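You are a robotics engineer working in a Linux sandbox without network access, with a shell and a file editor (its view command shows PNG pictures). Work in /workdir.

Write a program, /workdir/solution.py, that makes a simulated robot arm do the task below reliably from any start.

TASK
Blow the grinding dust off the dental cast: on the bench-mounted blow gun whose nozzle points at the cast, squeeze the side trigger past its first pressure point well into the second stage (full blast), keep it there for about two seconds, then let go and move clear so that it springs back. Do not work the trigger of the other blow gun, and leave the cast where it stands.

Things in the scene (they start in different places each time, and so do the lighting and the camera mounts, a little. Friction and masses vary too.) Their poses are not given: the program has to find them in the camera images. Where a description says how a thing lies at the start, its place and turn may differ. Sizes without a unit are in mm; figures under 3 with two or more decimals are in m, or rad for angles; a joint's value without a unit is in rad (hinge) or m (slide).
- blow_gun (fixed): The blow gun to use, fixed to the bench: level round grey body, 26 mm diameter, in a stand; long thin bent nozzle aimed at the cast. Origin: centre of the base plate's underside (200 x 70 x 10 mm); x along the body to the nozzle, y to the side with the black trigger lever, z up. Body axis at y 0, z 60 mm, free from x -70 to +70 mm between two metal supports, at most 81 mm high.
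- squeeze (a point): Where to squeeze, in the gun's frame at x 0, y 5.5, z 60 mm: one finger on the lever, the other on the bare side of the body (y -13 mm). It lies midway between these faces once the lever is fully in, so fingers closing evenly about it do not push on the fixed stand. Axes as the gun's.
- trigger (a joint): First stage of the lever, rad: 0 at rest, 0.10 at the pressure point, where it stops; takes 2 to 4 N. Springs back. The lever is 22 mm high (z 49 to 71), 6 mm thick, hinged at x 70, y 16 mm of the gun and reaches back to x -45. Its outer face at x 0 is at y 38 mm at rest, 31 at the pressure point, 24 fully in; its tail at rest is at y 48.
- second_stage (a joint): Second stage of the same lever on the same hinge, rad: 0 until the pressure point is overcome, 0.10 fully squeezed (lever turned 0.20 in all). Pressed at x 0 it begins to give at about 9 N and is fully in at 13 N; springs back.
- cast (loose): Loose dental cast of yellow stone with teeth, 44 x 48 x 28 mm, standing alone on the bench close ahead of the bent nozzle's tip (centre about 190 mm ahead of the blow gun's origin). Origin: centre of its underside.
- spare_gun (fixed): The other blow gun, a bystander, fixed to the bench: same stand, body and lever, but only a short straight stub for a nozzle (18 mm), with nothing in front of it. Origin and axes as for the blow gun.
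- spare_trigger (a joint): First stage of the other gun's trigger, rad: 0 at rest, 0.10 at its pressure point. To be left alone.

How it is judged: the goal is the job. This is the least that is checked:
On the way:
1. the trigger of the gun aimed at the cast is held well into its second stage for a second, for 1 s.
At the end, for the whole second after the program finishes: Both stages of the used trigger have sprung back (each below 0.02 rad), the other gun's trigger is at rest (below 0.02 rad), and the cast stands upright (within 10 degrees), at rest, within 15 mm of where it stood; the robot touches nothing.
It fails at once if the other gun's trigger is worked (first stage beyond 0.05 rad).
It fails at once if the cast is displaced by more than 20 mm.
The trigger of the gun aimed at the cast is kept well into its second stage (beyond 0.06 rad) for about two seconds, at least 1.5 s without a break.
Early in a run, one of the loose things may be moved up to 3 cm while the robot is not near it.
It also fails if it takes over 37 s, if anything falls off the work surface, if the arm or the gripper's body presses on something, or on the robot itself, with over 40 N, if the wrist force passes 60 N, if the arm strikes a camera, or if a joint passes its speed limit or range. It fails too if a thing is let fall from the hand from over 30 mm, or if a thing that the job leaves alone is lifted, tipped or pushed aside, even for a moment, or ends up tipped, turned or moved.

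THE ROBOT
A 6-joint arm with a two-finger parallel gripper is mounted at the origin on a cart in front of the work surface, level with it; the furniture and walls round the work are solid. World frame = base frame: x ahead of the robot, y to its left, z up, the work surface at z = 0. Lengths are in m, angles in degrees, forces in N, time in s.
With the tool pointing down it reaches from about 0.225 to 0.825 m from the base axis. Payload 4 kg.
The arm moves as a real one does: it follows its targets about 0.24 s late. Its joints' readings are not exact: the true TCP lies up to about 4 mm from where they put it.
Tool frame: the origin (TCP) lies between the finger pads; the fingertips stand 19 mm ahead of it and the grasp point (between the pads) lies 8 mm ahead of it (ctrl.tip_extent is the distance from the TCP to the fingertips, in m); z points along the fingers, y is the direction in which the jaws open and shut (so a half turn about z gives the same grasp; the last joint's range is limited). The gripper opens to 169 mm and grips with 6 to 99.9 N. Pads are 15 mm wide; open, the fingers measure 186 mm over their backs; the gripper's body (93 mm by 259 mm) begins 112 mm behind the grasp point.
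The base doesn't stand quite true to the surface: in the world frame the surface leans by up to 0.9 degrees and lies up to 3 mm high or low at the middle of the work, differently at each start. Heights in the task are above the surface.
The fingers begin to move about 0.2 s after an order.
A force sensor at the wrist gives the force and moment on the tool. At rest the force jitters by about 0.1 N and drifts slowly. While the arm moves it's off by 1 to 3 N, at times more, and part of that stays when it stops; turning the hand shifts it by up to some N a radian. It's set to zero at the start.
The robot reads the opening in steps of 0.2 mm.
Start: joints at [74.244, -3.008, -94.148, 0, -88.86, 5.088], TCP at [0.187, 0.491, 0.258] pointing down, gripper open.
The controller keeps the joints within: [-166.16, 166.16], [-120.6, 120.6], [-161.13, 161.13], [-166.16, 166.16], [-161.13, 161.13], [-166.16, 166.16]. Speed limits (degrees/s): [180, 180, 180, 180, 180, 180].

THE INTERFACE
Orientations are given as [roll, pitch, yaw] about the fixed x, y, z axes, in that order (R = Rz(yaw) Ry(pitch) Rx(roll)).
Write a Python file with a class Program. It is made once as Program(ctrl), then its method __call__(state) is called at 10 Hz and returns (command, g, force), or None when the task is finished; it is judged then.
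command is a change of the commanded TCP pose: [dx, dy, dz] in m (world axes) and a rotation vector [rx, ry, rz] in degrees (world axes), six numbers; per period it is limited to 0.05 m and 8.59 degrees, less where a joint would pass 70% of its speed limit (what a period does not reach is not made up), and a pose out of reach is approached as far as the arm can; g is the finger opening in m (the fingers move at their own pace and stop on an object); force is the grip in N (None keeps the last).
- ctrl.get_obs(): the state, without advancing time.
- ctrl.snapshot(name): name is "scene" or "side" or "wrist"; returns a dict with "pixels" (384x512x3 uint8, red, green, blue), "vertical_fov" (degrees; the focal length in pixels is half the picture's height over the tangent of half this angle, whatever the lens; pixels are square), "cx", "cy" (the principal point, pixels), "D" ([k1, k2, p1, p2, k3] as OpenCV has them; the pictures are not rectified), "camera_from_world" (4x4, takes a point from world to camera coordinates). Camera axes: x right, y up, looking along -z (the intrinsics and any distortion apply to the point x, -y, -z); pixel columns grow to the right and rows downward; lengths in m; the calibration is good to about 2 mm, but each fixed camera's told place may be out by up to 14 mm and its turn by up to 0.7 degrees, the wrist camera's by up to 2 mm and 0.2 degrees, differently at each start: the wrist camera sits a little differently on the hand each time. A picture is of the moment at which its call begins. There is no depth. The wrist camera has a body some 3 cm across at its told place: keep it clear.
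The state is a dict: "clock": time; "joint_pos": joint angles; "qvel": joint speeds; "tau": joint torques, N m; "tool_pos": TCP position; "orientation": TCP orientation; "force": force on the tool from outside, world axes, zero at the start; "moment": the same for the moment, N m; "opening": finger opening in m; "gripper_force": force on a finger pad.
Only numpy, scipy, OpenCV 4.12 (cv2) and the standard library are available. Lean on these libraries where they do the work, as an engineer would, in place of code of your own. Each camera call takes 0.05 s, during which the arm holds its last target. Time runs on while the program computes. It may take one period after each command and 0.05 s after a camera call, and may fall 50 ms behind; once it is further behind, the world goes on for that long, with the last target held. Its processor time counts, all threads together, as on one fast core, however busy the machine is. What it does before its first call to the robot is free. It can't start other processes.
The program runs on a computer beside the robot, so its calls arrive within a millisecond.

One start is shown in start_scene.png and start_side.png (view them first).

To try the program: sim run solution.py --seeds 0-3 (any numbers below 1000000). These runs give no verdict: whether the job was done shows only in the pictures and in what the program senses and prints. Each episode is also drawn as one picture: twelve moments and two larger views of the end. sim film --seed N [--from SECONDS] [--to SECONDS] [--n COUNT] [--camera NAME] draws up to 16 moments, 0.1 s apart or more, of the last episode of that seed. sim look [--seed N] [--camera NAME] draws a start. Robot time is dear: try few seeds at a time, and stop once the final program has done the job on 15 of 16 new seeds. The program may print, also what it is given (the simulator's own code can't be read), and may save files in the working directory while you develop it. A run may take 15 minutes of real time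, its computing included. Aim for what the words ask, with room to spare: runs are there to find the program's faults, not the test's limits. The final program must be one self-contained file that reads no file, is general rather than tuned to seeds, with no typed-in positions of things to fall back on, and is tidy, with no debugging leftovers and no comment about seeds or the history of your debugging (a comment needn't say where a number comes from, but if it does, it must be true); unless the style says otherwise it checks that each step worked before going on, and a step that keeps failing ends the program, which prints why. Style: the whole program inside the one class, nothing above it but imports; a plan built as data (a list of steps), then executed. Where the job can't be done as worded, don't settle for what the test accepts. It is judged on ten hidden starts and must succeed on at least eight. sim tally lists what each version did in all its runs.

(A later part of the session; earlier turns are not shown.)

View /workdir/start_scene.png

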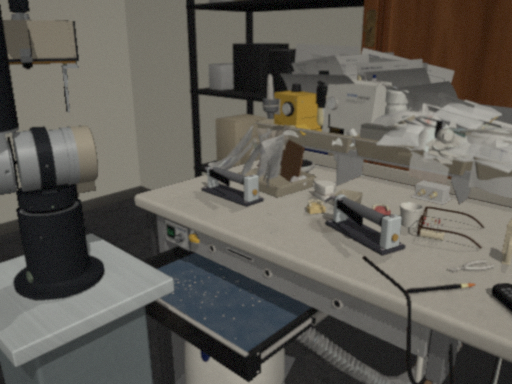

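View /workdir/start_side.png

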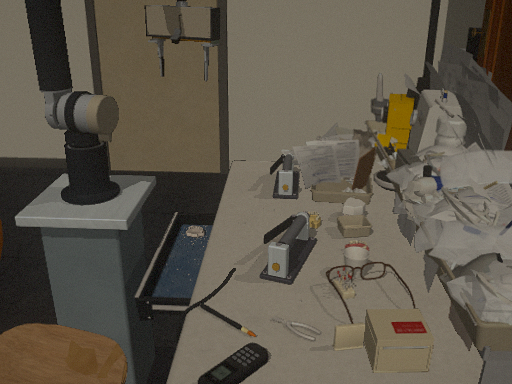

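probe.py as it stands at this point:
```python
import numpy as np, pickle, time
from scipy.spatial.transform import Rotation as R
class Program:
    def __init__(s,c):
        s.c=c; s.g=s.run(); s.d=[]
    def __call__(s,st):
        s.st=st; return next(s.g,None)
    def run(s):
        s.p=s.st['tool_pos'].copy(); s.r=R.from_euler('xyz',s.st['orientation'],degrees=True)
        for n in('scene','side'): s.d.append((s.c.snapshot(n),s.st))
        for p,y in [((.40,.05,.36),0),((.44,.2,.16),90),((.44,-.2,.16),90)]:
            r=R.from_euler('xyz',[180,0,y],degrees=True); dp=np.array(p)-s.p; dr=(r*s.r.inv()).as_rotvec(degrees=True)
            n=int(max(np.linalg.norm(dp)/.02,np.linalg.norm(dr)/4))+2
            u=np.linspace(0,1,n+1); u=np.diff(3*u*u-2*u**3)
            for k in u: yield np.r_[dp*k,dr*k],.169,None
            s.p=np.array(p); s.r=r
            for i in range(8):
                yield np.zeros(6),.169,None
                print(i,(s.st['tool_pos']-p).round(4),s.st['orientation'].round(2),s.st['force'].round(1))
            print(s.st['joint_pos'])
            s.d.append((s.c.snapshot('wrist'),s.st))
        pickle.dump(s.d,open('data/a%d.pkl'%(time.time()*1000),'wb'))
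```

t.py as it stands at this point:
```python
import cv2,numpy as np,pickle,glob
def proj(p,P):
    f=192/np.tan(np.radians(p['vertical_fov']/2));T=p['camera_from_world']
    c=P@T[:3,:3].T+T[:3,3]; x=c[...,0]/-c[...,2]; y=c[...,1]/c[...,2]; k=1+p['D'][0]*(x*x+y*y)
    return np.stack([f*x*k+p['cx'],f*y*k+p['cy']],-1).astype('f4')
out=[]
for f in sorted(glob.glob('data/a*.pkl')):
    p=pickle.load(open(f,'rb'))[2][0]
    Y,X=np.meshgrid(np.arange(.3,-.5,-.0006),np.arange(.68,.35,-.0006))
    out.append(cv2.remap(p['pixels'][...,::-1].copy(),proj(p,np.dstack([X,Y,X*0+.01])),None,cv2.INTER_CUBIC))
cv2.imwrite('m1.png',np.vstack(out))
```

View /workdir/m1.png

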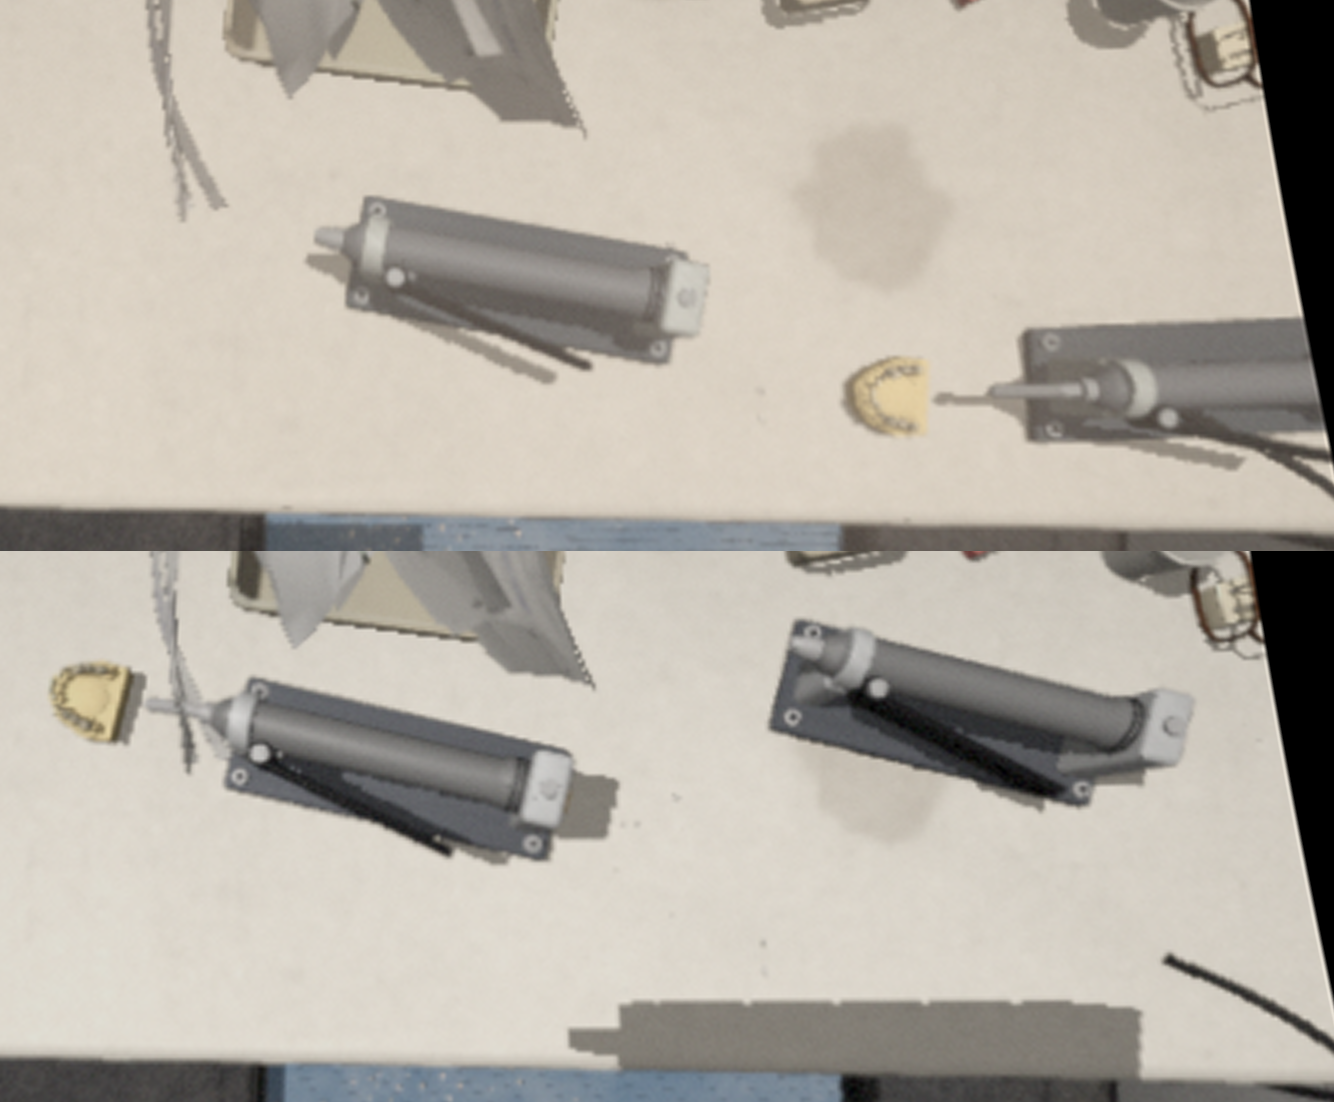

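```bash
cd /workdir; cat > probe.py <<'E'
import numpy as np, pickle, time, cv2
from scipy.spatial.transform import Rotation as R
def proj(p,P):
    f=192/np.tan(np.radians(p['vertical_fov']/2));T=p['camera_from_world']
    c=P@T[:3,:3].T+T[:3,3]; x=c[...,0]/-c[...,2]; y=c[...,1]/c[...,2]; k=1+p['D'][0]*(x*x+y*y)
    return np.stack([f*x*k+p['cx'],f*y*k+p['cy']],-1).astype('f4')
def coarse(p):
    c=.004
    X,Y=np.meshgrid(np.arange(.25,.8,c),np.arange(-.7,.45,c),indexing='ij')
    g=cv2.remap(cv2.cvtColor(p['pixels'],cv2.COLOR_RGB2GRAY),proj(p,np.dstack([X,Y,X*0+.02])),None,cv2.INTER_LINEAR).astype('f4')
    g=np.clip(g/np.percentile(g,85),.5,1)
    a,b=np.mgrid[-36:37,-36:37]*c;S=[]
    ys=np.arange(0,180,6)
    for t in np.radians(ys):
        u=a*np.cos(t)+b*np.sin(t);v=-a*np.sin(t)+b*np.cos(t)
        m=lambda k:cv2.filter2D(g,-1,(k/k.sum()).astype('f4'))
        i=m((abs(u)<.1)&(abs(v)<.035))
        ring=(abs(u)<.13)&(abs(v)<.06)&~((abs(u)<.105)&(abs(v)<.04))
        S.append(np.minimum(m(ring&(v>0)),m(ring&(v<0)))-i)
    S=np.array(S);B=S.max(0);out=[]
    for k in range(4):
        i=np.unravel_index(B.argmax(),B.shape);out.append((X[i],Y[i],ys[S[:,i[0],i[1]].argmax()],B[i]));B[np.hypot(X-X[i],Y-Y[i])<.12]=-1
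    return np.array(out)
class Program:
    def __init__(s,c):
        s.c=c; s.g=s.run(); s.d=[]
    def __call__(s,st):
        s.st=st; return next(s.g,None)
    def go(s,p,y):
            r=R.from_euler('xyz',[180,0,y],degrees=True); dp=np.array(p)-s.p; dr=(r*s.r.inv()).as_rotvec(degrees=True)
            n=int(max(np.linalg.norm(dp)/.03,np.linalg.norm(dr)/5))+2
            u=np.linspace(0,1,n+1); u=np.diff(3*u*u-2*u**3)
            for k in u: yield np.r_[dp*k,dr*k],.169,None
            s.p=np.array(p); s.r=r
            for i in range(6): yield np.zeros(6),.169,None
            s.d.append((s.c.snapshot('wrist'),s.st))
    def run(s):
        s.p=s.st['tool_pos'].copy(); s.r=R.from_euler('xyz',s.st['orientation'],degrees=True)
        yield from s.go((.43,-.17,.36),0)
        o=coarse(s.d[0][0]);print(o.round(3))
        for x,y,t,_ in o[:2]:
            yield from s.go((x-.078*np.cos(np.radians(t)),y-.078*np.sin(np.radians(t)),.17),t)
            print(s.st['joint_pos'].round(0))
        pickle.dump((s.d,o),open('data/b%d.pkl'%(time.time()*1000),'wb'))
E
sim run probe.py --seeds 0-3;python3 -c "
import cv2,numpy as np,pickle,glob
rows=[np.hstack([p['pixels'][:290,:,::-1] for p,s in pickle.load(open(f,'rb'))[0]]) for f in sorted(glob.glob('data/b*.pkl'))]
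cv2.imwrite('m1.png',np.vstack(rows))
"
```

View /workdir/m1.png

```text
seed 0: ran (8.57 s, 0.12 s of it while the program computed)
  peaks (forces smoothed over 0.04 s; joint_speed as a share of its limit): {'wrist_N': 1.95, 'joint_speed': 0.4}
  printed:
    [[ 4.86e-01  4.40e-02  7.20e+01  3.44e-01]
     [ 4.50e-01 -2.40e-01  9.60e+01  2.49e-01]
     [ 4.70e-01 -6.92e-01  9.00e+01  2.44e-01]
     [ 6.42e-01 -7.00e-01  0.00e+00  2.28e-01]]
    [   2.  -11. -110.   -0.  -80.  -70.]
    [ -30.    3.  -97.    0.  -80. -126.]
seed 1: ran (9.17 s, 0.12 s of it while the program computed)
  peaks (forces smoothed over 0.04 s; joint_speed as a share of its limit): {'wrist_N': 1.46, 'joint_speed': 0.37}
  printed:
    [[ 5.14e-01 -8.00e-03  8.40e+01  3.47e-01]
     [ 4.50e-01 -4.12e-01  8.40e+01  2.86e-01]
     [ 4.70e-01 -7.00e-01  9.00e+01  2.45e-01]
     [ 6.46e-01 -7.00e-01  0.00e+00  2.32e-01]]
    [  -4.   -3. -104.    0.  -80.  -88.]
    [ -44.   17.  -81.    0.  -82. -128.]
seed 2: ran (8.79 s, 0.14 s of it while the program computed)
  peaks (forces smoothed over 0.04 s; joint_speed as a share of its limit): {'wrist_N': 2.71, 'joint_speed': 0.42}
  printed:
    [[ 5.86e-01 -2.60e-01  7.80e+01  3.84e-01]
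     [ 5.54e-01  6.00e-02  7.80e+01  3.34e-01]
     [ 6.42e-01 -7.00e-01  0.00e+00  2.18e-01]
     [ 4.74e-01 -6.76e-01  7.80e+01  2.01e-01]]
    [ -27.   17.  -81.    0.  -82. -105.]
    [   3.    0. -100.    0.  -80.  -75.]
seed 3: ran (9.07 s, 0.12 s of it while the program computed)
  peaks (forces smoothed over 0.04 s; joint_speed as a share of its limit): {'wrist_N': 2.4, 'joint_speed': 0.45}
  printed:
    [[ 5.50e-01 -3.04e-01  8.40e+01  3.16e-01]
     [ 5.34e-01  6.40e-02  7.80e+01  2.93e-01]
     [ 4.70e-01 -7.00e-01  9.00e+01  2.45e-01]
     [ 4.74e-01 -1.72e-01  7.80e+01  2.43e-01]]
    [ -31.   18.  -81.    0.  -81. -115.]
    [   4.   -3. -103.   -0.  -79.  -74.]
seed 0 drawn, picture: /workdir/pics/film_7_0.png
seed 1 drawn, picture: /workdir/pics/film_7_1.png
seed 2 drawn, picture: /workdir/pics/film_7_2.png
seed 3 drawn, picture: /workdir/pics/film_7_3.png
4 run
```

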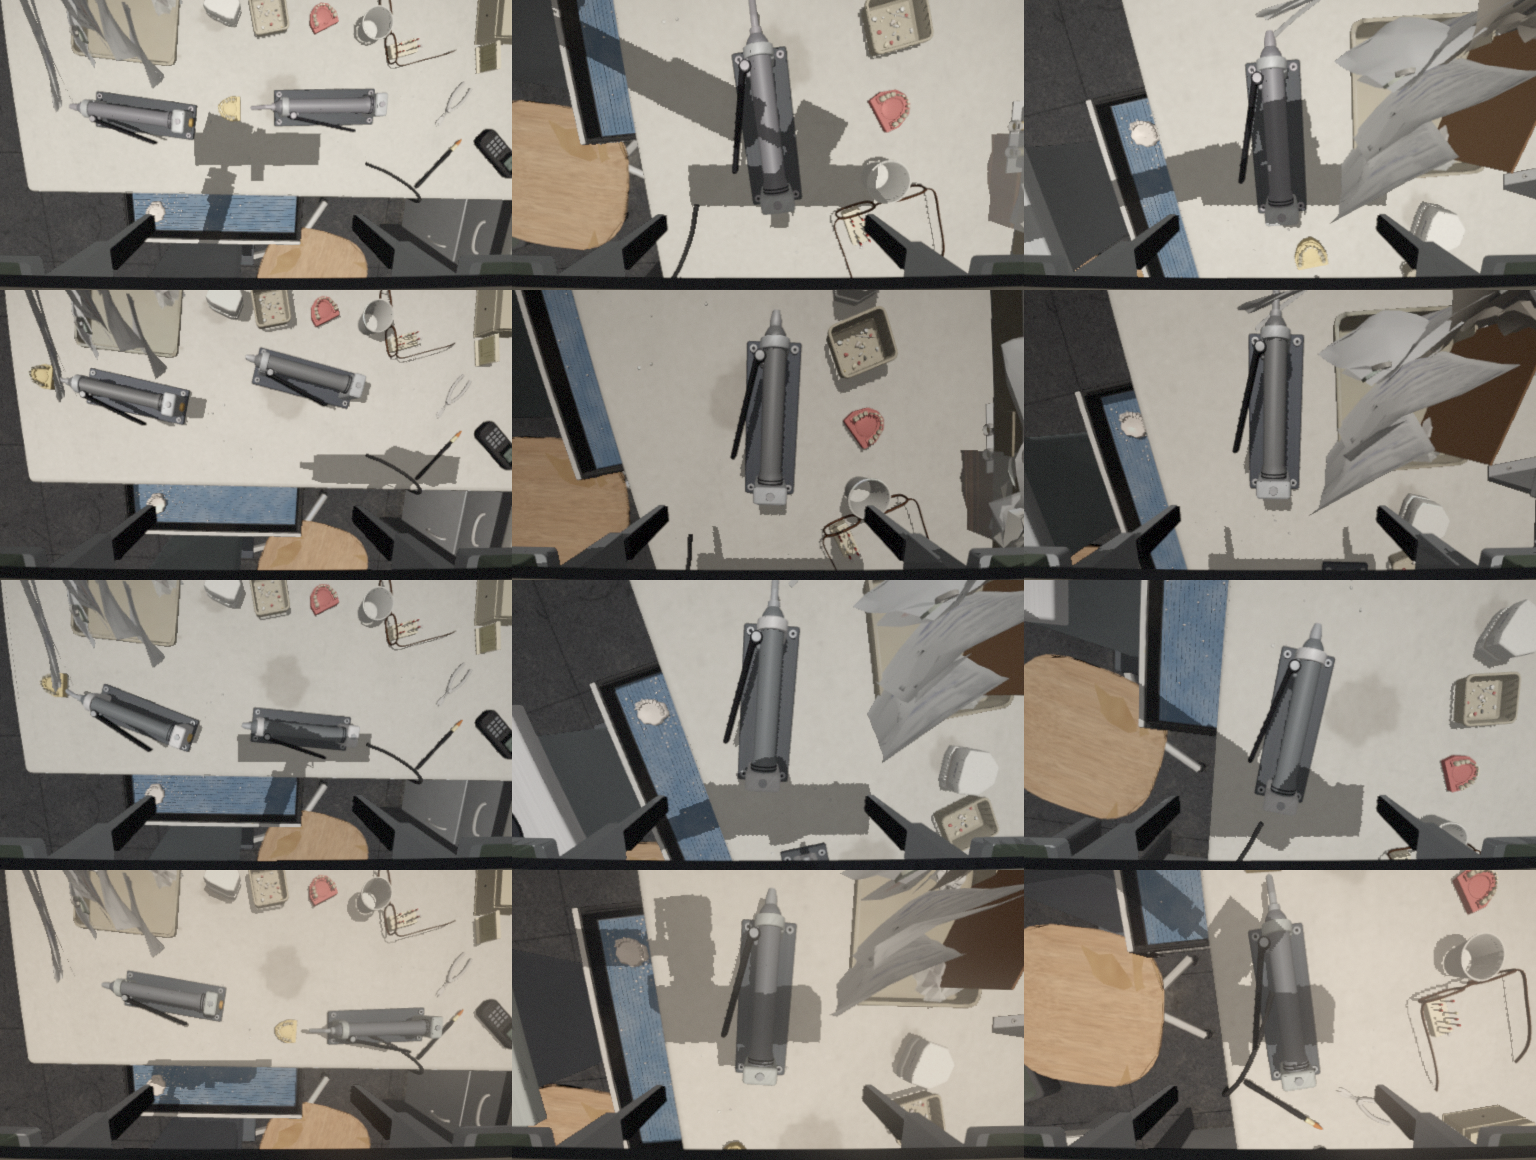

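```bash
cd /workdir; cat > t.py <<'E'
import cv2,numpy as np,pickle,glob
F=sorted(glob.glob('data/b*.pkl'))
D=[pickle.load(open(f,'rb'))[0] for f in F]
def z(i,j,x,y,w,h,k): return cv2.resize(D[i][j][0]['pixels'][y:y+h,x:x+w,::-1],None,fx=k,fy=k,interpolation=cv2.INTER_CUBIC)
a=np.hstack([z(1,1,205,0,100,240,4),z(2,1,200,0,100,240,4),z(2,2,215,0,100,240,4),np.rot90(z(0,0,210,70,192,80,5),-1)])
cv2.imwrite('m1.png',a)
E
python3 t.py
```

View /workdir/m1.png

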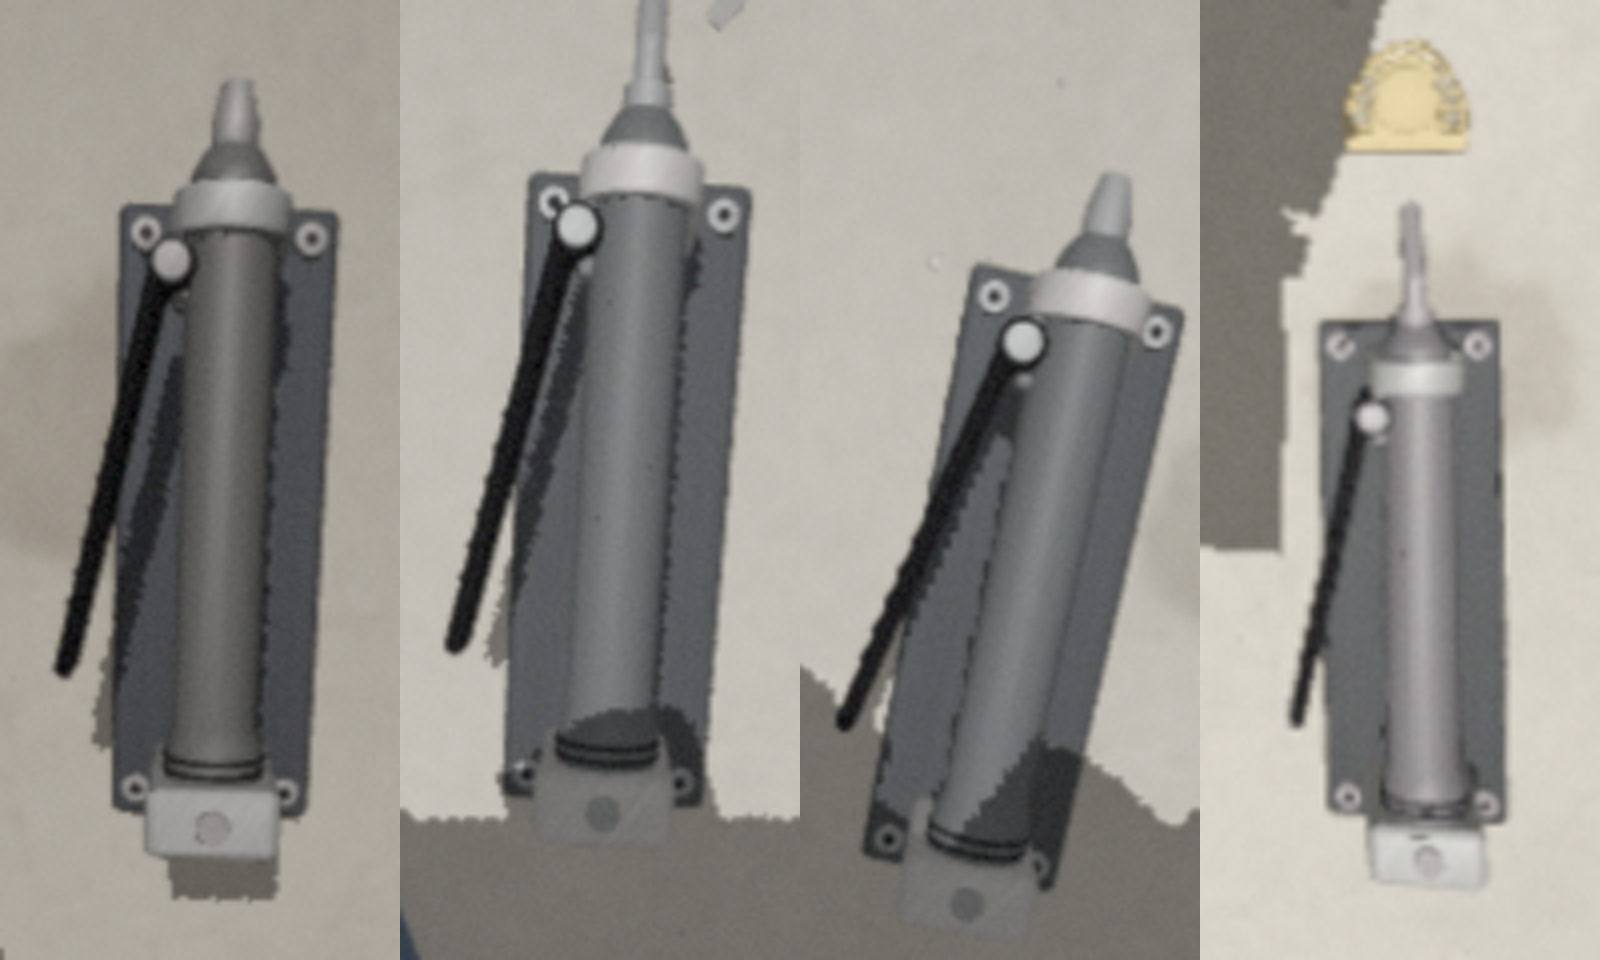

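```bash
cd /workdir; cat > solution.py <<'E'
import itertools

import cv2
import numpy as np
from scipy.optimize import minimize
from scipy.spatial.transform import Rotation


class Program:
    """Squeeze the trigger of the blow gun aimed at the cast for two seconds.

    The guns are found by matching the edges of a drawn 3-D model with wrist
    camera pictures. A gun's pose is [x, y, z, yaw] in m and rad.
    """

    class StepFailed(Exception):
        """A step did not have the effect it should have."""

    PERIOD = 0.1
    DEADLINE = 31.0                     # s; no step is tried again after this

    # TCP positions from which the wrist camera overlooks the bench.
    SURVEY_POSTS = ((0.45, -0.17, 0.36), (0.45, -0.02, 0.34), (0.45, -0.32, 0.34))
    # Camera places along the gun's x axis: over the cast, over the gun.
    OVER_CAST, OVER_GUN = 0.19, 0.03
    HOVER = 0.19                        # TCP height for close views and travel

    SQUEEZE_POINT = (0.0, 0.0055, 0.060)
    GRASP_AHEAD = 0.008                 # grasp point ahead of the TCP
    REST_MIDDLE_Y = 0.0125              # midway between the faces, lever at rest
    CAST_AHEAD = 0.19
    WIDE, STRADDLE, SHUT = 0.169, 0.085, 0.025      # finger openings
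    FULLY_IN = 0.037                    # over body and lever, fully squeezed
    FULL_BLAST = 0.0395                 # the same, second stage at about 0.07 rad
    GRIP = 22.0
    BLAST_TIME = 2.0

    MIN_MATCH = 0.42                    # edge correlation that counts as a gun

    def __init__(self, ctrl):
        cv2.setNumThreads(1)
        self.ctrl = ctrl
        self.parts = self.gun_model()
        self.state = ctrl.get_obs()
        self.target_pos = np.array(self.state["tool_pos"], float)
        self.target_rot = self.tool_rotation()
        self.opening = self.WIDE
        self.posts = itertools.cycle(self.SURVEY_POSTS)
        self.guns = []
        self.gun = None
        self.views = []
        self.free_force = np.zeros(3)
        # name, action, tries, what puts the robot in a safe state after a failure
        self.plan = [
            ("find the gun aimed at the cast", self.find_gun, 3, None),
            ("measure the gun", self.measure_gun, 2, None),
            ("put the fingers round the gun", self.straddle, 2, self.back_off),
            ("squeeze and hold the trigger", self.blast, 2, self.let_go),
            ("let go", self.let_go, 2, None),
            ("move clear", self.move_clear, 2, None),
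        ]
        self.commands = self.execute()

    def __call__(self, state):
        self.state = state
        return next(self.commands, None)

    def execute(self):
        """Run the plan; a step that keeps failing ends it, with the hand clear."""
        for name, action, tries, recover in self.plan:
            for attempt in range(1, tries + 1):
                try:
                    if attempt > 1 and recover:
                        yield from recover()
                    yield from action()
                    break
                except self.StepFailed as why:
                    print(f"{name}, try {attempt}: {why}")
                    if attempt == tries or self.state["clock"] > self.DEADLINE:
                        print(f"Giving up: could not {name}.")
                        yield from self.withdraw()
                        return
        print("Done.")

    # ------------------------------------------------------------------ steps

    def find_gun(self):
        """Survey the bench, then look ahead of each gun, likeliest first."""
        yield from self.move(next(self.posts), 0.0)
        survey = self.look()
        guns = self.detect_guns(survey)
        guns.sort(key=lambda gun: -self.cast_cover(survey, gun))
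        for gun in guns:
            yield from self.hover(gun, self.OVER_CAST)
            view = self.look()
            cover = self.cast_cover(view, gun)
            if cover > 0.3:
                print(f"Saw {len(guns)} guns; chose the one with the cast ahead (cover {cover:.2f}).")
                self.gun, self.views = gun, [view]
                return
        raise self.StepFailed(f"saw {len(guns)} gun(s), none with the cast ahead of it")

    def measure_gun(self):
        yield from self.hover(self.gun, self.OVER_GUN)
        view = self.look()
        _, gun = self.search_pose(view, self.gun, np.radians(np.arange(-8, 9, 2)), 0.03)
        gun = self.refine_pose(self.views + [view], gun)
        match = self.match(view, gun)
        if match < self.MIN_MATCH or abs(gun[2]) > 0.02:
            raise self.StepFailed(f"the model fits badly (match {match:.2f}, z {gun[2]:.3f})")
        self.gun = gun
        print(f"Gun at {gun[:3].round(4)}, yaw {np.degrees(gun[3]):.1f}, match {match:.2f}.")

    def straddle(self):
        """Lower the open fingers on either side of the body and the lever."""
        self.opening = self.STRADDLE
        x, _, z = self.SQUEEZE_POINT
        goal = self.to_world(self.gun, (x, self.REST_MIDDLE_Y, z + self.GRASP_AHEAD))
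        lift = np.array([0.0, 0.0, 0.055])
        yaw = self.hand_yaw(self.gun)
        yield from self.move(goal + lift, yaw)
        position_error = goal + lift - self.state["tool_pos"]
        yaw += self.wrap(yaw - np.radians(self.state["orientation"][2]))
        self.free_force = np.array(self.state["force"])
        yield from self.move(goal + position_error, yaw, speed=0.05, max_force=7.0)
        miss = np.linalg.norm(goal - self.state["tool_pos"])
        if miss > 0.004:
            raise self.StepFailed(f"the hand stopped {miss * 1000:.0f} mm from its goal")
        self.free_force = np.array(self.state["force"])

    def back_off(self):
        yield from self.withdraw()
        self.opening = self.WIDE
        yield from self.measure_gun()

    def blast(self):
        """Close on the lever and hold it in, yielding sideways to the fixed stand."""
        side = self.to_world(self.gun, (0, 1, 0)) - self.gun[:3]
        shift = (self.SQUEEZE_POINT[1] - self.REST_MIDDLE_Y) * side
        openings = np.linspace(self.STRADDLE, self.FULLY_IN, 12)
        for self.opening in openings:
            yield self.command(shift / len(openings))
        self.opening = self.SHUT
        began = last_outside = self.state["clock"]
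        while self.state["clock"] - last_outside < self.BLAST_TIME:
            now, opening = self.state["clock"], self.state["opening"]
            if not self.FULLY_IN - 0.004 < opening < self.FULL_BLAST:
                last_outside = now
                if now - began > 3.0:
                    raise self.StepFailed(f"the fingers stopped at {opening * 1000:.1f} mm")
            push = (self.state["force"] - self.free_force) @ side
            excess = push - np.clip(push, -2.0, 2.0)
            yield self.command(side * np.clip(4e-5 * excess, -5e-4, 5e-4))
        print(f"Held the lever in for {self.state['clock'] - last_outside:.1f} s, "
              f"fingers {self.state['opening'] * 1000:.1f} mm apart.")

    def let_go(self):
        self.opening = self.STRADDLE
        yield from self.wait(0.4)
        yield from self.await_fingers()
        if self.state["opening"] < self.STRADDLE - 0.005:
            raise self.StepFailed("the fingers did not open")
        side = self.to_world(self.gun, (0, 1, 0)) - self.gun[:3]
        off_middle = (self.state["tool_pos"] - self.gun[:3]) @ side - self.REST_MIDDLE_Y
        yield from self.move(self.target_pos - off_middle * side, settle=0.2)

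    def move_clear(self):
        yield from self.withdraw()
        if self.state["tool_pos"][2] < self.HOVER - 0.02:
            raise self.StepFailed("the hand did not rise")

    # ----------------------------------------------------------------- motion

    def command(self, shift=(0, 0, 0), turn=(0, 0, 0)):
        """One period's order; keeps track of the commanded pose."""
        self.target_pos = self.target_pos + shift
        self.target_rot = Rotation.from_rotvec(turn, degrees=True) * self.target_rot
        return np.r_[shift, turn].astype(float), float(self.opening), self.GRIP

    def wait(self, seconds):
        for _ in range(round(seconds / self.PERIOD)):
            yield self.command()

    def await_fingers(self):
        for order in self.wait(1.5):
            if self.state["opening"] > self.opening - 0.003:
                return
            yield order

    def move(self, position, yaw=None, speed=0.25, settle=0.6, max_force=np.inf):
        """Move smoothly in a line, the tool ending up pointing down at this yaw."""
        shift = np.asarray(position) - self.target_pos
        start = self.target_rot
        level, spin = np.zeros(3), 0.0
        if yaw is not None:
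            start_yaw = start.as_euler("xyz")[2]
            level = (Rotation.from_euler("xyz", (np.pi, 0, start_yaw)) * start.inv()).as_rotvec()
            # Turn the way round that keeps the last joint within its range.
            old, new = (np.arctan2(p[1], p[0]) for p in (self.target_pos, position))
            spin = new + self.wrap(yaw - new) - old - self.wrap(start_yaw - old)
        duration = max(np.linalg.norm(shift) / speed, abs(spin) / np.radians(50))
        t = np.linspace(0, 1, int(duration / self.PERIOD) + 4)
        shares = np.r_[3 * t**2 - 2 * t**3, np.ones(round(settle / self.PERIOD))]
        for before, share in zip(shares, shares[1:]):
            force = np.linalg.norm(self.state["force"] - self.free_force)
            if force > max_force:
                raise self.StepFailed(f"the hand ran into something ({force:.0f} N)")
            rot = Rotation.from_euler("z", spin * share) * Rotation.from_rotvec(level * share) * start
            turn = (rot * self.target_rot.inv()).as_rotvec(degrees=True)
            yield self.command(shift * (share - before), turn)

    def hover(self, gun, ahead):
        """Put the wrist camera above a point on the gun's x axis."""
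        camera = np.linalg.inv(self.ctrl.snapshot("wrist")["camera_from_world"])[:3, 3]
        in_tool = self.tool_rotation().inv().apply(camera - self.state["tool_pos"])
        yaw = self.hand_yaw(gun)
        offset = Rotation.from_euler("xyz", (np.pi, 0, yaw)).apply(in_tool)
        x, y, _ = self.to_world(gun, (ahead, 0, 0)) - offset
        yield from self.move((x, y, self.HOVER), yaw)

    def withdraw(self):
        """Open the fingers and rise straight up."""
        self.opening = max(self.opening, self.STRADDLE)
        yield from self.await_fingers()
        x, y, z = self.target_pos
        yield from self.move((x, y, max(z, self.HOVER)), speed=0.12)

    def hand_yaw(self, gun):
        """The gun's yaw, or half a turn from it if the last joint can't get there."""
        bearing = np.arctan2(gun[1], gun[0])
        reachable = abs(self.wrap(gun[3] - bearing)) < np.radians(155)
        return gun[3] if reachable else self.wrap(gun[3] + np.pi)

    def tool_rotation(self):
        return Rotation.from_euler("xyz", self.state["orientation"], degrees=True)

    # --------------------------------------------------------------- geometry

    @staticmethod
    def wrap(angle):
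        return (angle + np.pi) % (2 * np.pi) - np.pi

    @staticmethod
    def to_world(gun, points):
        c, s = np.cos(gun[3]), np.sin(gun[3])
        return np.asarray(points) @ np.array([[c, s, 0], [-s, c, 0], [0, 0, 1]]) + gun[:3]

    @staticmethod
    def project(view, points):
        pixels, _ = cv2.projectPoints(points.reshape(-1, 3), *view["camera"])
        return pixels.reshape(*points.shape[:-1], 2).astype(np.float32)

    @staticmethod
    def gun_model():
        """What both guns share, as convex parts (points, grey) in drawing order."""
        turn = np.linspace(0, 2 * np.pi, 12, endpoint=False)
        circle = np.c_[np.cos(turn), np.sin(turn)]

        def box(xs, ys, zs):
            return list(itertools.product(xs, ys, zs))

        def disc(x, y, z, radius):
            return [(x + radius * c, y + radius * s, z) for c, s in circle]

        def barrel(*sections):
            return [(x, r * c, 60 + r * s) for x, r in sections for c, s in circle]

        parts = [(box((-100, 100), (-35, 35), (0, 10)), 80)]                # plate
        for x, y in itertools.product((-91, 91), (-27, 27)):                # screws
            parts += [(disc(x, y, 12, 5), 170), (disc(x, y, 12, 2), 70)]
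        lever = [p for x, y in ((70, 16), (-42, 45)) for z in (49, 71) for p in disc(x, y, z, 3)]
        parts += [
            (box((-96, -76), (-18, 18), (10, 78)), 130),                    # rear support
            (barrel((88, 13), (100, 7)), 115),                              # cone
            (barrel((-76, 13), (76, 13)), 115),                             # body
            (box((-96, -76), (-18, 18), (78,)), 180),                       # support's top
            (barrel((76, 16), (88, 16)), 180),                              # front collar
            (lever, 30),
            (disc(70, 16, 73, 4.5), 180),                                   # hinge cap
        ]
        return [(np.array(points) / 1000, grey) for points, grey in parts]

    # ----------------------------------------------------------------- vision

    def look(self):
        """A wrist picture with its OpenCV calibration and its edges."""
        shot = self.ctrl.snapshot("wrist")
        pixels = np.ascontiguousarray(shot["pixels"])
        focal = len(pixels) / 2 / np.tan(np.radians(shot["vertical_fov"]) / 2)
        matrix = np.array([[focal, 0, shot["cx"]], [0, focal, shot["cy"]], [0, 0, 1]])
        pose = np.diag([1, -1, -1, 1]) @ shot["camera_from_world"]
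        grey = cv2.cvtColor(pixels, cv2.COLOR_RGB2GRAY)
        camera = (cv2.Rodrigues(pose[:3, :3])[0], pose[:3, 3], matrix, np.asarray(shot["D"]))
        return {"pixels": pixels, "grey": grey, "edges": self.edges(grey), "camera": camera}

    @staticmethod
    def edges(grey):
        """Brightness gradients, flattened so that edges in light and shade count alike."""
        log = cv2.GaussianBlur(np.log(grey.astype(np.float32) + 20), (0, 0), 0.7)
        dx, dy = (cv2.Sobel(log, cv2.CV_32F, *order, scale=1 / 8) for order in ((1, 0), (0, 1)))
        return np.dstack([dx, dy]) / np.sqrt(dx**2 + dy**2 + 0.06**2)[..., None]

    def draw(self, view, gun):
        """The edges a gun would show: a patch and its top left pixel."""
        fine, border = 4, 4
        points = np.vstack([part for part, _ in self.parts])
        pixels = self.project(view, self.to_world(gun, points)).clip(-200, 800)
        corner = np.floor(pixels.min(0)).astype(int) - border
        width, height = np.ceil(pixels.max(0)).astype(int) + border - corner
        canvas = np.full((height * fine, width * fine), 190, np.uint8)
        pixels = np.rint((pixels - corner + 0.5) * fine - 0.5).astype(np.int32)
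        for part, grey in self.parts:
            cv2.fillConvexPoly(canvas, cv2.convexHull(pixels[:len(part)]), grey)
            pixels = pixels[len(part):]
        return self.edges(cv2.resize(canvas, (width, height), interpolation=cv2.INTER_AREA)), corner

    @staticmethod
    def crop(image, corner, shape):
        move = np.float32([[1, 0, -corner[0]], [0, 1, -corner[1]]])
        return cv2.warpAffine(image, move, (int(shape[1]), int(shape[0])), flags=cv2.INTER_NEAREST)

    def match(self, view, gun):
        """How much of the model's edges the picture shows, from 0 to about 1."""
        patch, corner = self.draw(view, gun)
        seen = self.crop(view["edges"], corner, patch.shape)
        return float((patch * seen).sum() / ((patch**2).sum() + 1e-6))

    def search_pose(self, view, guess, turns, reach):
        """The best (match, pose) among these turns of the guess, slid up to `reach`."""
        probes = guess[:3] + np.array([[0, 0, 0.04], [0.01, 0, 0.04], [0, 0.01, 0.04]])
        pixels = self.project(view, probes)
        pixels_per_m = (pixels[1:] - pixels[0]).T / 0.01
        pad = int(reach * np.linalg.norm(pixels_per_m, 2)) + 1
        results = []
        for turn in turns:
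            gun = guess + (0, 0, 0, turn)
            patch, corner = self.draw(view, gun)
            window = self.crop(view["edges"], corner - pad, np.add(patch.shape, 2 * pad))
            _, peak, _, place = cv2.minMaxLoc(cv2.matchTemplate(window, patch, cv2.TM_CCORR))
            gun[:2] += np.linalg.solve(pixels_per_m, np.subtract(place, pad))
            gun[3] = self.wrap(gun[3])
            results.append((peak / ((patch**2).sum() + 1e-6), gun))
        return max(results, key=lambda result: result[0])

    def refine_pose(self, views, guess):
        """Fit position, height and yaw to several views at once."""
        unit = np.array([0.002, 0.002, 0.004, 0.015])
        fit = minimize(
            lambda x: -sum(self.match(view, guess + x * unit) for view in views),
            np.zeros(4), method="Nelder-Mead",
            options={"initial_simplex": np.vstack([np.zeros(4), np.eye(4)]),
                     "xatol": 0.05, "fatol": 1e-3, "maxfev": 200})
        return guess + fit.x * unit

    def dark_patches(self, view):
        """Rough poses of plate-sized dark patches with lighter bench on both sides."""
        cell = 0.006
        x, y = np.mgrid[0.2:0.85:cell, -0.8:0.8:cell]
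        pixels = self.project(view, np.dstack([x, y, np.full_like(x, 0.02)]))
        top = cv2.remap(view["grey"], pixels, None, cv2.INTER_LINEAR).astype(np.float32)
        top = np.log(np.clip(top / np.percentile(top, 92), 0.3, 1.0)).astype(np.float32)
        a, b = np.mgrid[-22:23, -22:23] * cell
        yaws = np.radians(np.arange(0, 180, 10))
        contrast = []
        for yaw in yaws:
            along = abs(a * np.cos(yaw) + b * np.sin(yaw)) < 0.1
            across = b * np.cos(yaw) - a * np.sin(yaw)
            strips = (abs(across) < 0.035, abs(across - 0.055) < 0.012, abs(across + 0.055) < 0.012)
            plate, left, right = (cv2.filter2D(top, -1, (along & s) / (along & s).sum()) for s in strips)
            contrast.append(0.75 * np.minimum(left, right) + 0.25 * np.maximum(left, right) - plate)
        best, best_yaw = np.max(contrast, 0), yaws[np.argmax(contrast, 0)]
        height, width = view["grey"].shape
        best[((pixels < 0) | (pixels > (width, height))).any(2)] = -np.inf
        for _ in range(8):
            at = np.unravel_index(best.argmax(), best.shape)
            yield np.array([x[at], y[at], 0.0, best_yaw[at]])
            best[np.hypot(x - x[at], y - y[at]) < 0.09] = -np.inf

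    def detect_guns(self, view):
        """Poses of the (at most two) guns in a picture."""
        sweep = np.radians(np.arange(-24, 25, 3))
        found = []
        for patch in self.dark_patches(view):
            _, rough = self.search_pose(view, patch, np.r_[sweep, sweep + np.pi], 0.07)
            found.append(self.search_pose(view, rough, np.radians(np.arange(-3, 4)), 0.015))
        guns = []
        for match, gun in sorted(found, key=lambda result: -result[0]):
            if match > self.MIN_MATCH and all(np.linalg.norm(gun[:2] - g[:2]) > 0.1 for g in guns):
                guns.append(gun)
        return guns[:2]

    def cast_cover(self, view, gun):
        """Area of yellow stone ahead of a gun, as a share of the cast's footprint."""
        cell = 0.002
        x, y = np.mgrid[-0.06:0.06:cell, -0.06:0.06:cell]
        points = self.to_world(gun, np.dstack([x + self.CAST_AHEAD, y, np.full_like(x, 0.02)]))
        rgb = cv2.remap(view["pixels"], self.project(view, points), None, cv2.INTER_LINEAR)
        rgb = rgb.reshape(-1, 3) + 5.0
        brightness = rgb.sum(1)
        bench = np.median(rgb[brightness >= np.median(brightness)], axis=0)
        red, green, blue = (rgb / bench).T
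        yellow = (blue < 0.85 * green) & (0.8 * red < green) & (green < 1.05 * red) & (green > 0.3)
        return yellow.sum() * cell**2 / (0.044 * 0.048)
E
cat > off.py <<'E'
import cv2,numpy as np,pickle,glob,time
from solution import Program
np.set_printoptions(precision=4,suppress=True)
class C:
    def get_obs(s): return dict(tool_pos=np.zeros(3),orientation=np.zeros(3))
    def snapshot(s,n): return s.p
c=C();P=Program(c)
def V(p): c.p=p; return P.look()
def ov(v,g,k=4):
    im=cv2.resize(v['pixels'][...,::-1],None,fx=k,fy=k,interpolation=cv2.INTER_CUBIC)
    for pt,_ in P.parts:
        px=(P.project(v,P.to_world(g,pt))+.5)*k-.5
        cv2.polylines(im,[cv2.convexHull(np.rint(px).astype('i4'))],True,(0,255,0),1)
    return im
if __name__=='__main__':
  out=[]
  for f in sorted(glob.glob('data/b*.pkl')):
    d,o=pickle.load(open(f,'rb')); v=V(d[0][0]); print(f)
    sweep=np.radians(np.arange(-24,25,3))
    for p in P.dark_patches(v):
        m0,r=P.search_pose(v,p,np.r_[sweep,sweep+np.pi],.07); m,g=P.search_pose(v,r,np.radians(np.arange(-3,4)),.015); print('  ',p,'%.2f %.2f'%(m0,m),g,'%.2f'%P.cast_cover(v,g), 'rev %.2f'%P.search_pose(v,g,sweep+np.pi,.03)[0])
    t=time.time();G=P.detect_guns(v);print(time.time()-t)
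    for j in (1,2):
        g=min(G,key=lambda g:np.linalg.norm(g[:2]-o[j-1,:2])); w=V(d[j][0]);t=time.time()
        m,g1=P.search_pose(w,g,np.radians(np.arange(-8,9,2)),.03); g2=P.refine_pose([w],g1); g3=P.refine_pose([w,v],g1)
        print(g,g2,g3,'%.2f %.2f'%(m,P.match(w,g2)),time.time()-t); out.append(ov(w,g2)[:960,800:1250])
  cv2.imwrite('m1.png',np.vstack([np.hstack(out[:4]),np.hstack(out[4:])]))
E
python3 off.py
```

View /workdir/m1.png

```text
data/b1799215005576.pkl
   [0.53   0.04   0.     1.3963] 0.74 0.77 [0.5337 0.0473 0.     1.4312] 0.00 rev 0.48
   [ 0.32   -0.314   0.      1.5708] 0.34 0.38 [ 0.3327 -0.3583  0.      1.5533] 0.12 rev 0.34
   [0.554  0.13   0.     1.2217] 0.60 0.76 [0.5331 0.046  0.     1.4312] 0.00 rev 0.47
   [ 0.326  -0.404   0.      1.5708] 0.39 0.38 [ 0.3326 -0.3598  0.      1.5533] 0.11 rev 0.35
   [ 0.308  -0.224   0.      1.9199] 0.38 0.38 [ 0.3382 -0.1662  0.      1.8151] 0.02 rev 0.21
   [ 0.548  -0.308   0.      1.5708] 0.66 0.70 [ 0.5498 -0.306   0.      1.6057] 0.50 rev 0.37
   [ 0.5    -0.086   0.      1.2217] 0.23 0.29 [0.5277 0.0033 0.     1.4486] 0.00 rev 0.28
   [ 0.47   -0.176   0.      1.3963] 0.22 0.16 [ 0.5414 -0.1877  0.      1.6581] 0.08 rev 0.21
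1.3866198062896729
[ 0.5498 -0.306   0.      1.6057] [ 0.554  -0.3052 -0.0061  1.5977] [ 0.5524 -0.3065 -0.0078  1.6064] 0.67 0.74 0.24385809898376465
[0.5337 0.0473 0.     1.4312] [ 0.5311  0.0482 -0.0071  1.4294] [ 0.5317  0.0484 -0.0058  1.4324] 0.67 0.77 0.24700164794921875
data/b1799215006114.pkl
   [ 0.584  -0.26    0.      1.3963] 0.76 0.76 [ 0.5875 -0.2654  0.      1.3265] 0.00 rev 0.42
   [0.548  0.058  0.     1.3963] 0.75 0.75 [0.5534 0.0632 0.     1.3439] 0.65 rev 0.42
   [ 0.32   -0.308   0.      1.5708] 0.36 0.39 [ 0.3307 -0.3587  0.      1.5533] 0.01 rev 0.34
   [0.572  0.148  0.     1.2217] 0.56 0.74 [0.5546 0.0651 0.     1.3439] 0.67 rev 0.41
   [ 0.566  -0.35    0.      1.3963] 0.54 0.75 [ 0.588  -0.2662  0.      1.3265] 0.00 rev 0.41
   [ 0.302  -0.218   0.      1.9199] 0.37 0.36 [ 0.3325 -0.1681  0.      1.7977] 0.07 rev 0.26
   [ 0.326  -0.398   0.      1.5708] 0.38 0.39 [ 0.3304 -0.3581  0.      1.5359] 0.00 rev 0.32
   [ 0.2    -0.65    0.      1.5708] 0.30 0.31 [ 0.1592 -0.6161  0.     -1.2392] 0.01 rev 0.19
1.2819101810455322
[ 0.5875 -0.2654  0.      1.3265] [ 0.593  -0.2637 -0.0073  1.3286] [ 0.5912 -0.2655 -0.0134  1.3399] 0.66 0.74 0.2098710536956787
[0.5534 0.0632 0.     1.3439] [ 0.5521  0.0661 -0.0047  1.3448] [ 0.5527  0.0657 -0.0035  1.3501] 0.70 0.75 0.17910242080688477
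data/b1799215006270.pkl
   [ 0.452  -0.26    0.      1.5708] 0.80 0.78 [ 0.4693 -0.2613  0.      1.4835] 0.06 rev 0.42
   [ 0.32   -0.296   0.      1.5708] 0.35 0.39 [ 0.3306 -0.3589  0.      1.5533] 0.55 rev 0.33
   [0.482  0.046  0.     1.2217] 0.80 0.86 [0.4914 0.0491 0.     1.1868] 0.47 rev 0.52
   [ 0.452  -0.35    0.      1.5708] 0.35 0.80 [ 0.4689 -0.2612  0.      1.4835] 0.06 rev 0.43
   [ 0.326  -0.386   0.      1.5708] 0.37 0.39 [ 0.3304 -0.3587  0.      1.5533] 0.14 rev 0.33
   [0.524  0.13   0.     1.0472] 0.68 0.84 [0.4919 0.0501 0.     1.1868] 0.47 rev 0.52
   [ 0.302  -0.206   0.      2.4435] 0.29 0.28 [ 0.3514 -0.2418  0.      2.8274] 0.42 rev 0.24
   [ 0.458  -0.17    0.      1.5708] 0.38 0.38 [ 0.4696 -0.2581  0.     -1.6581] 0.00 rev 0.77
1.352959156036377
[0.4914 0.0491 0.     1.1868] [ 0.4887  0.0467 -0.0015  1.1893] [ 0.4894  0.0476 -0.0008  1.1936] 0.67 0.71 0.2563652992248535
[ 0.4689 -0.2612  0.      1.4835] [ 0.473  -0.2625 -0.0064  1.4757] [ 0.4714 -0.2622 -0.0031  1.4766] 0.63 0.72 0.26055026054382324
data/b1799215006731.pkl
   [ 0.512  -0.008   0.      1.3963] 0.74 0.74 [ 0.5157 -0.0082  0.      1.3963] 0.00 rev 0.46
   [ 0.452  -0.404   0.      1.5708] 0.65 0.64 [ 0.4559 -0.4175  0.      1.6232] 0.27 rev 0.35
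   [ 0.32   -0.35    0.      1.2217] 0.34 0.33 [ 0.3285 -0.3597  0.      1.5359] 0.00 rev 0.27
   [ 0.308  -0.254   0.      1.9199] 0.35 0.36 [ 0.3277 -0.2062  0.      1.7977] 0.03 rev 0.24
   [0.524  0.082  0.     1.3963] 0.46 0.74 [ 0.5174 -0.0077  0.      1.3963] 0.00 rev 0.47
   [ 0.2    -0.074   0.      1.5708] 0.31 0.32 [ 0.2646 -0.1311  0.     -1.3788] 0.00 rev 0.27
   [ 0.446  -0.494   0.      1.5708] 0.56 0.63 [ 0.4555 -0.4177  0.      1.6232] 0.25 rev 0.34
   [0.338  0.202  0.     1.5708] 0.29 0.30 [0.3402 0.1974 0.     1.5533] 0.00 rev 0.29
1.3475069999694824
[ 0.5157 -0.0082  0.      1.3963] [ 0.5135 -0.0092 -0.0059  1.3936] [ 0.5145 -0.0075 -0.0078  1.4009] 0.60 0.67 0.22494912147521973
[ 0.4559 -0.4175  0.      1.6232] [ 0.4611 -0.419  -0.0043  1.6119] [ 0.4605 -0.418   0.0011  1.6215] 0.55 0.65 0.20744824409484863
```

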